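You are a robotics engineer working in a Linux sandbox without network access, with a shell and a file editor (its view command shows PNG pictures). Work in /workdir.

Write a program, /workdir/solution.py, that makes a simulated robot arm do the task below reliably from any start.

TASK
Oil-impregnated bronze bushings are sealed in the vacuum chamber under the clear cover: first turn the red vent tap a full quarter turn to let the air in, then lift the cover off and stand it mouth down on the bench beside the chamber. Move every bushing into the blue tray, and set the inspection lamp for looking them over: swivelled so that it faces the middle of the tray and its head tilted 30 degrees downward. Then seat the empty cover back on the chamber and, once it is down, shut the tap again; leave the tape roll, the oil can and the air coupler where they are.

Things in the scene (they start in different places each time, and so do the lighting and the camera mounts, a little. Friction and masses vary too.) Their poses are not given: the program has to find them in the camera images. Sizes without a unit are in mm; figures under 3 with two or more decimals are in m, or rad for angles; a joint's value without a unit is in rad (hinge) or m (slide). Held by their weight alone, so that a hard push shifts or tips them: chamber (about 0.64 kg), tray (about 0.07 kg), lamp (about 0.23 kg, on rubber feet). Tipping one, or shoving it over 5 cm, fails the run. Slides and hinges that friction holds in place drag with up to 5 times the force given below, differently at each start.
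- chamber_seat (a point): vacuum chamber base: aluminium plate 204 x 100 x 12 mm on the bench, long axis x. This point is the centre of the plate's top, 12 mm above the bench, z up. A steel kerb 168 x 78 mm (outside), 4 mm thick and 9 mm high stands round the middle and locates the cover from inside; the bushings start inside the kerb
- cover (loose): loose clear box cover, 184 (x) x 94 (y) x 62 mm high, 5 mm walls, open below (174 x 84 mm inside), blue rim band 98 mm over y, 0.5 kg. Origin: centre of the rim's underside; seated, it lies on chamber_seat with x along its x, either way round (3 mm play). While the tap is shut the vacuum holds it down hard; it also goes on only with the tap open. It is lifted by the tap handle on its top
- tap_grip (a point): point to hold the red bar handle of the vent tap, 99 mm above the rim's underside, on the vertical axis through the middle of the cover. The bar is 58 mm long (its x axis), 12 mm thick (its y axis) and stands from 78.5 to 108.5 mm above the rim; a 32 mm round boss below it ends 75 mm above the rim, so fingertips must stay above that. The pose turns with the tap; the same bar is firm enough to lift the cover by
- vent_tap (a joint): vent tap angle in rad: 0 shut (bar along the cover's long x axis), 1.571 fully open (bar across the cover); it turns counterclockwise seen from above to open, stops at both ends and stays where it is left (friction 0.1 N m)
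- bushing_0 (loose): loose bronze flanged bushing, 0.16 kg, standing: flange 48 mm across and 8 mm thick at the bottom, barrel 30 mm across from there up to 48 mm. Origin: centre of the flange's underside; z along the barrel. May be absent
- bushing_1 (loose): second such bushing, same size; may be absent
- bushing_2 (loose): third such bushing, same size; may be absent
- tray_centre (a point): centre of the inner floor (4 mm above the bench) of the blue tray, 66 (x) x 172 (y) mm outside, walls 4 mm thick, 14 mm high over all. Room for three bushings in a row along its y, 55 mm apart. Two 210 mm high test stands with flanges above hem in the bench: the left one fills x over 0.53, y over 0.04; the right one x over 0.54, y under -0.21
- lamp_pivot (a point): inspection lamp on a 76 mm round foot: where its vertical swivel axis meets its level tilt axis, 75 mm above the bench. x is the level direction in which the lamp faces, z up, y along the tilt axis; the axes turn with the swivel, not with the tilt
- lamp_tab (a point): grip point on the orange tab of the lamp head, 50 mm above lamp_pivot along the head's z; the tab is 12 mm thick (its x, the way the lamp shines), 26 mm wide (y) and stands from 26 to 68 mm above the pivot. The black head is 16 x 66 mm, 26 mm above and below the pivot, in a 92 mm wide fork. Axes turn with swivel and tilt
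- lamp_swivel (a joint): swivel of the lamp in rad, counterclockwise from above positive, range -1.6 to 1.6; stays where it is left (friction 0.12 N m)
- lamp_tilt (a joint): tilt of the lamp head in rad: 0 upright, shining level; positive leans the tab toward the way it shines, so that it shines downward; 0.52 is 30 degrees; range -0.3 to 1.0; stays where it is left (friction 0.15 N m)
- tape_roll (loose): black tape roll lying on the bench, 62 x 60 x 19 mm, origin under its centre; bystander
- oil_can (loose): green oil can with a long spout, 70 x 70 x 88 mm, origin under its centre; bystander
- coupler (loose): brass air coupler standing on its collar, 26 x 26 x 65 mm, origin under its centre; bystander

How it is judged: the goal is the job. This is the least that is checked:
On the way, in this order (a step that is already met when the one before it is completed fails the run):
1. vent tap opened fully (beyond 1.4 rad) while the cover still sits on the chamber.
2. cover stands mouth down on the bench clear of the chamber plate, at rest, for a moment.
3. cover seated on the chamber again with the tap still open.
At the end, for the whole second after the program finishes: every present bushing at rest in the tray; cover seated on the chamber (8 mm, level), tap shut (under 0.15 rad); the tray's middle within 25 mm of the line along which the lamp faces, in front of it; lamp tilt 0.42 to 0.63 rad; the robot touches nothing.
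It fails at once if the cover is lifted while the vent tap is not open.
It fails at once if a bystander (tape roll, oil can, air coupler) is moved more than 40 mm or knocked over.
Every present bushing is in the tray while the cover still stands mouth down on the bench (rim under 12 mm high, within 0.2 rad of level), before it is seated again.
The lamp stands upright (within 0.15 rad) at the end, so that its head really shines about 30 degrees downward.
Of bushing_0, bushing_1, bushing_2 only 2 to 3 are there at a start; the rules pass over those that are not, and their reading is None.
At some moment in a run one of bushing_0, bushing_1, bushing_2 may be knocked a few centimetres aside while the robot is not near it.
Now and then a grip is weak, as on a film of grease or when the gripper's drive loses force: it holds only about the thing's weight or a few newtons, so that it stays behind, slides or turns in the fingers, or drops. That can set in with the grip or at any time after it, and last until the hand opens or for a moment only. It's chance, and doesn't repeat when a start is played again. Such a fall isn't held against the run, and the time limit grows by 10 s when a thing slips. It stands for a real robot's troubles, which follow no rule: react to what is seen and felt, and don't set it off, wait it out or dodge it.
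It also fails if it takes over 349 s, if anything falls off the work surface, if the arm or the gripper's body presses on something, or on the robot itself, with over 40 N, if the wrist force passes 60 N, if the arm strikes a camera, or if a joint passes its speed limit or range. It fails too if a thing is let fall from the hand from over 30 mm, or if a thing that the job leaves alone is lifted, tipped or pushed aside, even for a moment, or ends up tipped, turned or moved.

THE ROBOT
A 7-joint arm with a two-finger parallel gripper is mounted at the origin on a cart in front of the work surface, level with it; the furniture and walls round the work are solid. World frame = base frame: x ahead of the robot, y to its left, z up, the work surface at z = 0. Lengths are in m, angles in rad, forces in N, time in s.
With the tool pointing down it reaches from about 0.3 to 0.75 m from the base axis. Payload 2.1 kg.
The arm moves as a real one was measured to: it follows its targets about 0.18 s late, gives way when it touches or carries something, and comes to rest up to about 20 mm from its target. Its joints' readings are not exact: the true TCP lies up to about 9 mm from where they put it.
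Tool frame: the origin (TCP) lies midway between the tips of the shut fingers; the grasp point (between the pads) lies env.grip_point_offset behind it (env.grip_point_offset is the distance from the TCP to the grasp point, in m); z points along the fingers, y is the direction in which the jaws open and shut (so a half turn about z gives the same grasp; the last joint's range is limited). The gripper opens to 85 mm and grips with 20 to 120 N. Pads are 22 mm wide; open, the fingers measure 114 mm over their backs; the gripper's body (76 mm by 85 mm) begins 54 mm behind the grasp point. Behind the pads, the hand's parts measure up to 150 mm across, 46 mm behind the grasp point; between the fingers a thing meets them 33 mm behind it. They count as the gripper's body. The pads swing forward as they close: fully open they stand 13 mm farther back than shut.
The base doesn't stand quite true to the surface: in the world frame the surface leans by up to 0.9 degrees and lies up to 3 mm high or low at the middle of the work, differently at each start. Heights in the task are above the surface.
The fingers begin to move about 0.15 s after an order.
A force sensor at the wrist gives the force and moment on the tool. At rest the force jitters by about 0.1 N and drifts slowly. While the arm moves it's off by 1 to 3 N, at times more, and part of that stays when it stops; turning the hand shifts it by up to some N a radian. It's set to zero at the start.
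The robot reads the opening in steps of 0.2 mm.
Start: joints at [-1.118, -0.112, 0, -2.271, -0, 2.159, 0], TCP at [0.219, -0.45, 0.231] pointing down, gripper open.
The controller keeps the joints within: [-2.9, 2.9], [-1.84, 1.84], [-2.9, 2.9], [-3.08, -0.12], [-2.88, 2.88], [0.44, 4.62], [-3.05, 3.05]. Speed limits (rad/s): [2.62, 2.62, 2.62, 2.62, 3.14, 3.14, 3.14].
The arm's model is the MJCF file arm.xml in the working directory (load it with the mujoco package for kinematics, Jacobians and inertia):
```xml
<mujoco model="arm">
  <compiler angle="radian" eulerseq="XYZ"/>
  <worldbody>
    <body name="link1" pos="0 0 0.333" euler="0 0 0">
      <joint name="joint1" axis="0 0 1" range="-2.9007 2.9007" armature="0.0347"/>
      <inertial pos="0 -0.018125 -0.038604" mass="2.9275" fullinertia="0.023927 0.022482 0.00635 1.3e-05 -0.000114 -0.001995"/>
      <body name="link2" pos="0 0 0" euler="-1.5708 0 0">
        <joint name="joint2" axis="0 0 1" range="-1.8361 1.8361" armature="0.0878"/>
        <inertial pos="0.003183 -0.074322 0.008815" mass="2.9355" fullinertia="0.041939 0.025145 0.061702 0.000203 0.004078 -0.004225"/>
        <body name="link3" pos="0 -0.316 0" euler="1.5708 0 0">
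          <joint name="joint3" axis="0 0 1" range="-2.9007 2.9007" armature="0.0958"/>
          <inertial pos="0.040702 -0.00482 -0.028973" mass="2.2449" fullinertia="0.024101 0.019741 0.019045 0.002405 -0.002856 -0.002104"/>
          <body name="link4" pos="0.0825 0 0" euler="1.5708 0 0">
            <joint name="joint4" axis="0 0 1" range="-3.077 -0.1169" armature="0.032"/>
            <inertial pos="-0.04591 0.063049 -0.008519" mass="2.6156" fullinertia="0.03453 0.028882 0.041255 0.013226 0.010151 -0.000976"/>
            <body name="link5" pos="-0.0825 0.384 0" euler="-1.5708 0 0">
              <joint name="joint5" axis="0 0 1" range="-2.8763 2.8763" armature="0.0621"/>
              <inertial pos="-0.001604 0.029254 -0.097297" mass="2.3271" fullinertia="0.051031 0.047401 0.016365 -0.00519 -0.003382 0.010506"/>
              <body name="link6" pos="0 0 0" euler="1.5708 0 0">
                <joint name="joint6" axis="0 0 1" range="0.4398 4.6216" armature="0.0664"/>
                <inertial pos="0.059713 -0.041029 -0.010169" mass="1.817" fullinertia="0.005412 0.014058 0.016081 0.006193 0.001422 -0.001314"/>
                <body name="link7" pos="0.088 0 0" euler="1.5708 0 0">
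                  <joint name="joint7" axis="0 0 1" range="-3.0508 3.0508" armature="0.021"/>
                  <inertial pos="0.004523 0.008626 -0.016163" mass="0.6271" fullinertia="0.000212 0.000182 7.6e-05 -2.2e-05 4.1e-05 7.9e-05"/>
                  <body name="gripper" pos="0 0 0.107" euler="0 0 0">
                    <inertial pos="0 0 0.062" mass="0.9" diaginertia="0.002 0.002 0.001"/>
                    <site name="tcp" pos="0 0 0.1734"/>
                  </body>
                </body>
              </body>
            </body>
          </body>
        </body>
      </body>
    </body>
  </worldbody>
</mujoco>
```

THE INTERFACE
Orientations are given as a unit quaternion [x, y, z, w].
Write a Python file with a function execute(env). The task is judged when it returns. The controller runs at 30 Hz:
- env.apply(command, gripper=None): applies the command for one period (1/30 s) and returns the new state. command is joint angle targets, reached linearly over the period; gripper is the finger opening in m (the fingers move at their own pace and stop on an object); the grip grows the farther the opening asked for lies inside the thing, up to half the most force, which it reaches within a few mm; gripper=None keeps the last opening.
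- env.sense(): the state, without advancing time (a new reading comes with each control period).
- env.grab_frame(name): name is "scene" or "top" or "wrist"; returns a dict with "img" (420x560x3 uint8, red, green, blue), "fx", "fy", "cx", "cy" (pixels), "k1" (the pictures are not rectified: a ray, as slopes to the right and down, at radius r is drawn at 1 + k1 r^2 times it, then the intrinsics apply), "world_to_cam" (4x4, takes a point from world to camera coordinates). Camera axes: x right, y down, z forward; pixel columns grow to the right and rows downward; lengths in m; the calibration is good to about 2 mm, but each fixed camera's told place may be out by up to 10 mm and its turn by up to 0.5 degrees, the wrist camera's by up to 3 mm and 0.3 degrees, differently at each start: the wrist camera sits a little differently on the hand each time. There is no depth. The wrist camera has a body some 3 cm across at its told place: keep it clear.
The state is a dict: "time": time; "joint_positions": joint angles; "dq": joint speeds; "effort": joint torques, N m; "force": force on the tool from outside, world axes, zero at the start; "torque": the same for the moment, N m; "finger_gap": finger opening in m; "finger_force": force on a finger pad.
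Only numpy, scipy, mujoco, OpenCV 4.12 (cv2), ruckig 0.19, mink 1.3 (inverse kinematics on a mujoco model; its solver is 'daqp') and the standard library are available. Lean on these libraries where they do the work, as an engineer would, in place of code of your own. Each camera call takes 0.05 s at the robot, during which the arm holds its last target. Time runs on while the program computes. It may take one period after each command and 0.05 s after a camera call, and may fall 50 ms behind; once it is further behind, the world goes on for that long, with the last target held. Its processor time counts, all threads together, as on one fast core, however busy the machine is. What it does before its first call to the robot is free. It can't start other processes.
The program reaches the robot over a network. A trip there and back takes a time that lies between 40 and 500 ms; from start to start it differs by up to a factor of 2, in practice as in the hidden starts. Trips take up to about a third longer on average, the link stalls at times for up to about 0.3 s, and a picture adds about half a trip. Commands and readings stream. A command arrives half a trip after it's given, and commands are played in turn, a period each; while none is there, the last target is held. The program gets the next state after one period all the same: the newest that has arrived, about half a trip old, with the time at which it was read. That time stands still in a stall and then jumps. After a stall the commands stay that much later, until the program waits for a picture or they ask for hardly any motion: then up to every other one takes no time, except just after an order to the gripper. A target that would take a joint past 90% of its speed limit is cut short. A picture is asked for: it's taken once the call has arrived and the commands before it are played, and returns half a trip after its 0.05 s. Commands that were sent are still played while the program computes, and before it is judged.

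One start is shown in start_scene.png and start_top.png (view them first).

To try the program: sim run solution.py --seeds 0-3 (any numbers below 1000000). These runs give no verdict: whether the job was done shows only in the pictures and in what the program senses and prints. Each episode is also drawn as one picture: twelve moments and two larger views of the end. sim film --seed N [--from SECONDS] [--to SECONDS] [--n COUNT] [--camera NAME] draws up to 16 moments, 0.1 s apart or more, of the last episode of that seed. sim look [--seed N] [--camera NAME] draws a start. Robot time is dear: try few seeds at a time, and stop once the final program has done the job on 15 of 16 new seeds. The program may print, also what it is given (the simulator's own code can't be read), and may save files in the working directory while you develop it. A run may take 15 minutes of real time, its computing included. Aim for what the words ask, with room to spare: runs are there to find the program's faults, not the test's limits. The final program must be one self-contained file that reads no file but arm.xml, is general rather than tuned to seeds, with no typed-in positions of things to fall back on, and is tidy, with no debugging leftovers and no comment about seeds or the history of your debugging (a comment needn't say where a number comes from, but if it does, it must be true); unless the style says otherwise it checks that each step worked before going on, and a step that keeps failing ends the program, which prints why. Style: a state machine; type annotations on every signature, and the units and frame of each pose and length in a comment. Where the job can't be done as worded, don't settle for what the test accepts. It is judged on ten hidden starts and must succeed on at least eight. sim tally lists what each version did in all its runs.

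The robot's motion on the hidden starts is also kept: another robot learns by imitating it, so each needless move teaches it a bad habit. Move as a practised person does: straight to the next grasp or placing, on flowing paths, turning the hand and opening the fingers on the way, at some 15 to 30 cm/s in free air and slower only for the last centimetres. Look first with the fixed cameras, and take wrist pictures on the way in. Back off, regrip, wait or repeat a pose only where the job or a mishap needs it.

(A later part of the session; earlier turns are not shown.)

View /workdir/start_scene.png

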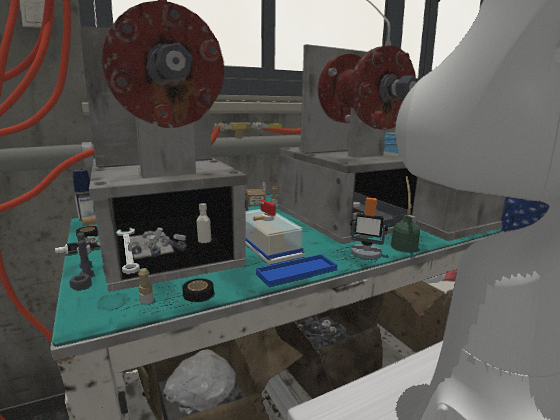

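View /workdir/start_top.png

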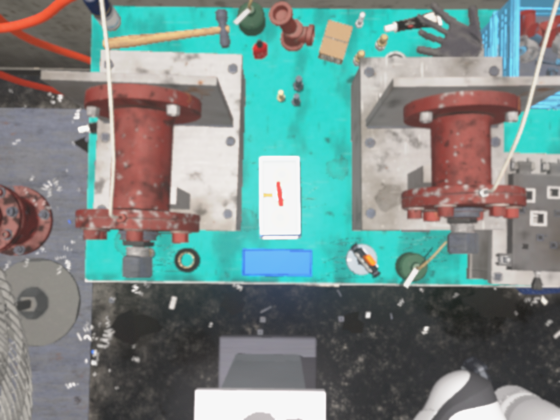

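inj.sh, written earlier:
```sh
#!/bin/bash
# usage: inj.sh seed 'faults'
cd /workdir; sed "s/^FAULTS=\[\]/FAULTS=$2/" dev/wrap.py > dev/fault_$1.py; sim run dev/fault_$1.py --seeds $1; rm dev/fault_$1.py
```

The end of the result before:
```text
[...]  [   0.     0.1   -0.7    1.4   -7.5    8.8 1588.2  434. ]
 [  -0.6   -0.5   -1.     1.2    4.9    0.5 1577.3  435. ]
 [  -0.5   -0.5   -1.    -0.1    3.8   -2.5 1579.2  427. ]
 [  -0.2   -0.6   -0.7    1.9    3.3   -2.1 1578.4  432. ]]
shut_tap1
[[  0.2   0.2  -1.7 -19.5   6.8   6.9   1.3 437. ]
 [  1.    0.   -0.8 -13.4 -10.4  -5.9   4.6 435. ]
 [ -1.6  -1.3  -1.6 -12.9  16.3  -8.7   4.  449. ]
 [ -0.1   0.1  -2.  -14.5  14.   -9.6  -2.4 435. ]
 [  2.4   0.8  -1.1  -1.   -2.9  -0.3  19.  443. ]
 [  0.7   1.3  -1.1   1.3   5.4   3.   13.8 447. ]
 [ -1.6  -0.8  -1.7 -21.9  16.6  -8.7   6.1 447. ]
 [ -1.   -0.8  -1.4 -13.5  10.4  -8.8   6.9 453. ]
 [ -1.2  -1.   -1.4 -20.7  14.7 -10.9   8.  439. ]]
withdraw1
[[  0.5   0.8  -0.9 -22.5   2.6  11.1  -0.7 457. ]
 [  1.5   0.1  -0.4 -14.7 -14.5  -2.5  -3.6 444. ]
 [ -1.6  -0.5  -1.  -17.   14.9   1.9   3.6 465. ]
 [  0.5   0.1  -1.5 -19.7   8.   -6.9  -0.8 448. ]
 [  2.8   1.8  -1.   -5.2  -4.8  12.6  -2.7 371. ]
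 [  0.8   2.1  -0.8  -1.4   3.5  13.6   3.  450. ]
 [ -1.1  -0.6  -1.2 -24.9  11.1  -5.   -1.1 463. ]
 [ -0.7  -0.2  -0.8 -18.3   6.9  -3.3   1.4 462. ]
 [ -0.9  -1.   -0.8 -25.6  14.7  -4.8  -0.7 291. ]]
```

```bash
cd /workdir/dev; ./inj.sh 9 "[('park_cover',0,0,14,0.014),('place_bushing',0,0,14,0.032),('place_bushing',1,18,10,0.034),('seat_cover',0,22,10,0.016)]"; python rep.py 1; python show.py -1
```

```text
seed 9: ran (73.58 s, 1.73 s of it while the program computed)
  peaks (forces smoothed over 0.04 s; joint_speed as a share of its limit): {'wrist_N': 22.28, 'joint_speed': 0.61}
  printed:
    9.1 s, PARK_COVER: the cover slipped from the fingers
    20.0 s, PLACE_BUSHING: the bushing slipped from the fingers
    21.4 s, PICK_BUSHING: a bushing has gone from its place
    29.1 s, PLACE_BUSHING: the bushing slipped from the fingers
    31.2 s, PICK_BUSHING: the next bushing is elsewhere
    58.3 s, SEAT_COVER: the cover has turned in the fingers
    58.8 s, PARK_COVER: the cover slipped from the fingers
    65.2 s, SEAT_COVER: the cover didn't go down over the kerb
    Done: 2 bushings in the tray, lamp set, chamber shut.
    data/run_1799222299838.pkl shift [-0.0012 -0.0007 -0.0005]
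seed 9 drawn, picture: /workdir/pics/film_40_9.png
1 run
1799222299838.pkl grip_t:4/4 open_t:9/3 park_c:7/3 grip_t:3/3 park_c:8/4 find_b:4/3 pick_b:2/2 place_:2/3 pick_b:2/2 search:3/3 pick_b:3/2 place_:5/3 pick_b:2/4 pick_b:3/3 place_:4/3 pick_b:9/4 place_:4/3 set_la:22/5 inspec:2/4 grip_t:5/3 seat_c:8/3 park_c:1/1 grip_t:4/3 seat_c:8/5 seat_c:7/3 shut_t:9/2 withdr:8/4
   track rms [0.9 0.7 2.5 3.5 1.7 3.1] max [ 3.3  1.8  9.1  8.1  4.6 10.3]
   stand clr grip_t:19 open_t:11 park_c:10 grip_t:3 park_c:8 find_b:10 pick_b:34 place_:35 pick_b:41 search:40 pick_b:33 place_:35 pick_b:25 pick_b:25 place_:35 pick_b:14 place_:5 set_la:17 inspec:27 grip_t:11 seat_c:11 park_c:14 grip_t:11 seat_c:11 seat_c:15 shut_t:18 withdr:23
   bush [[-2.0, 37.4, 1.7, 0.01], [-2.0, -39.6, 2.0, 0.02]] cover [ -1.8   0.4  -0.7 -24.1  15.7 -11.2] tap 0.008
   lamp aim -0.007 tilt 0.522 moved [-2.  -2.3 -0.4] tray [[0.4653, -0.0347]] [ 0.4665 -0.0342] plate [ 0.6498 -0.0438  0.0114  0.0259] [ 0.65   -0.0432  0.0119  0.0337]
  0.0    0 survey |   0.0    0 grip_tap |   5.7  138 open_tap |   7.7  189 park_cover |   9.1  230 grip_tap |  12.2  310 park_cover |  14.8  386 find_bushings |  16.6  430 pick_bushing |  18.6  485 place_bushing |  20.0  528 pick_bushing |  21.4  557 search |  25.1  632 pick_bushing |  27.2  693 place_bushing |  29.1  750 pick_bushing |  31.2  800 pick_bushing |  34.2  877 place_bushing |  37.5  955 pick_bushing |  41.5 1061 place_bushing |  45.0 1147 set_lamp |  51.0 1314 inspect |  52.6 1354 grip_tap |  56.3 1448 seat_cover |  58.3 1490 park_cover |  58.8 1505 grip_tap |  62.2 1590 seat_cover |  65.2 1657 seat_cover |  67.7 1710 shut_tap |  69.9 1764 withdraw | 
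  4.2 grip_tap       [ 0.672 -0.054  0.181  0.121  0.133  0.009] err [ 0.5 -1.4 -1.2  2.6 -1.5  9.2] F [-0.1  0.4  0. ] gap 28.1
  7.7 open_tap       [ 0.651 -0.045  0.099  1.624  0.163 -0.002] err [ 1.3 -0.5 -0.6  2.5 -2.   1. ] F [ 1.  -0.4  7.3] gap 10.7
 10.4 grip_tap       [ 0.652 -0.042  0.211  1.627  0.155 -0.   ] err [ 0.5  0.3  0.3 -1.   2.  -0.4] F [-0.4 -0.  -0.4] gap 28.1
 16.6 find_bushings  [ 0.666 -0.055  0.176  0.623  0.001 -0.001] err [ 1.   1.2 -0.3 -7.6  1.3 -0.8] F [-0.4 -0.1 -0.3] gap 44.0
 21.4 pick_bushing   [ 0.588 -0.058  0.116  0.599 -0.     0.001] err [ 0.7 -0.2 -0.7 -0.5 -0.4  1.4] F [-0.5  0.1 -0.2] gap 44.0
 23.3 search         [ 0.525 -0.032  0.238  0.039  0.001  0.   ] err [ 0.1  0.4 -0.9 -7.9  1.2  0.3] F [-0.1 -0.1 -0.4] gap 44.0
 25.1 search         [ 0.665 -0.056  0.238  0.631 -0.001  0.001] err [ 0.5  0.1  1.   5.3 -1.4  1.1] F [-0.9  0.2 -0.2] gap 44.0
 31.2 pick_bushing   [ 0.711 -0.041  0.117  0.6   -0.001  0.002] err [ 0.9  0.5 -0.1 -0.4 -1.4  1.9] F [-0.6  0.1 -0.2] gap 44.0
 32.7 pick_bushing   [ 0.603 -0.046  0.117  0.6    0.001 -0.   ] err [-0.8  0.4 -0.5  0.3  1.2 -0.1] F [-0.4 -0.1 -0.1] gap 44.0
 36.0 place_bushing  [ 0.467 -0.071  0.078  0.6    0.001  0.002] err [-1.1  0.7 -1.   0.5  0.7  2.1] F [-0.7  0.2 -2.3] gap 28.5
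 39.9 pick_bushing   [ 0.711 -0.041  0.117  0.6   -0.001  0.002] err [ 0.9  0.5 -0.1 -0.4 -1.4  1.9] F [-0.6 -0.1 -0.5] gap 44.0
 43.6 place_bushing  [ 0.466  0.005  0.078  0.6    0.001 -0.   ] err [-0.5  0.9 -0.3  0.2  1.  -0.2] F [-0.7 -0.2 -2.1] gap 28.5
 47.6 set_lamp       [ 0.479 -0.232  0.199  0.547  0.001 -0.001] err [-0.  -0.2  0.1  0.4  0.7 -0.8] F [-0.3 -0.  -0.1] gap 28.1
 52.6 inspect        [ 0.514 -0.118  0.214  0.254 -0.     0.005] err [-0.   0.8 -0.6  3.7 -0.4  4.9] F [-0.5 -0.2 -0.4] gap 28.1
 54.6 grip_tap       [ 0.652 -0.098  0.182  1.61   0.149  0.001] err [ 0.2  0.1 -0.1  7.4 -1.4  1.1] F [-0.5  0.1 -0.4] gap 28.1
 58.3 seat_cover     [ 0.654 -0.044  0.136  1.609  0.149 -0.011] err [  3.4  -0.8   9.2  -2.7   4.6 -10.5] F [-0.6  0.2 -0.5] gap 2.0
 60.2 grip_tap       [ 0.65  -0.042  0.213  1.563  0.149 -0.001] err [ 0.3 -0.4  0.7 -0.6  2.6 -0.7] F [-0.6  0.1 -0.6] gap 28.1
 63.8 seat_cover     [ 0.65  -0.041  0.126  1.603  0.149 -0.   ] err [-0.3  2.6 -0.5 -0.8  3.  -0.3] F [-0.9 -0.1 -5.4] gap 10.7
 65.2 seat_cover     [ 0.651 -0.046  0.106  1.606  0.133  0.001] err [ 0.5 -0.3  7.6  0.5 -0.5 -0.8] F [-1.4 -1.6  7.4] gap 10.7
 66.3 seat_cover     [ 0.651 -0.045  0.127  1.602  0.146 -0.006] err [ 0.2 -0.1  1.1  0.2  0.   1.3] F [-0.6 -0.  -5.2] gap 10.7
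 67.7 seat_cover     [ 0.651 -0.044  0.099  1.606  0.128  0.001] err [ 0.2  0.6  1.1  0.6 -0.6  0.2] F [-1.1  0.6  2.2] gap 10.7
 69.9 shut_tap       [ 0.649 -0.042  0.098  0.002  0.133  0.001] err [ 0.   1.8 -0.2 -0.9  3.7 -0.8] F [0.2 0.8 7.7] gap 10.7
 72.1 withdraw       [ 0.557 -0.058  0.258  0.001  0.002 -0.   ] err [ 0.2  1.3 -1.6  0.5  1.8 -0.3] F [-0.3 -0.1 -0.7] gap 28.1
```

View /workdir/pics/a.png

View /workdir/pics/p.png

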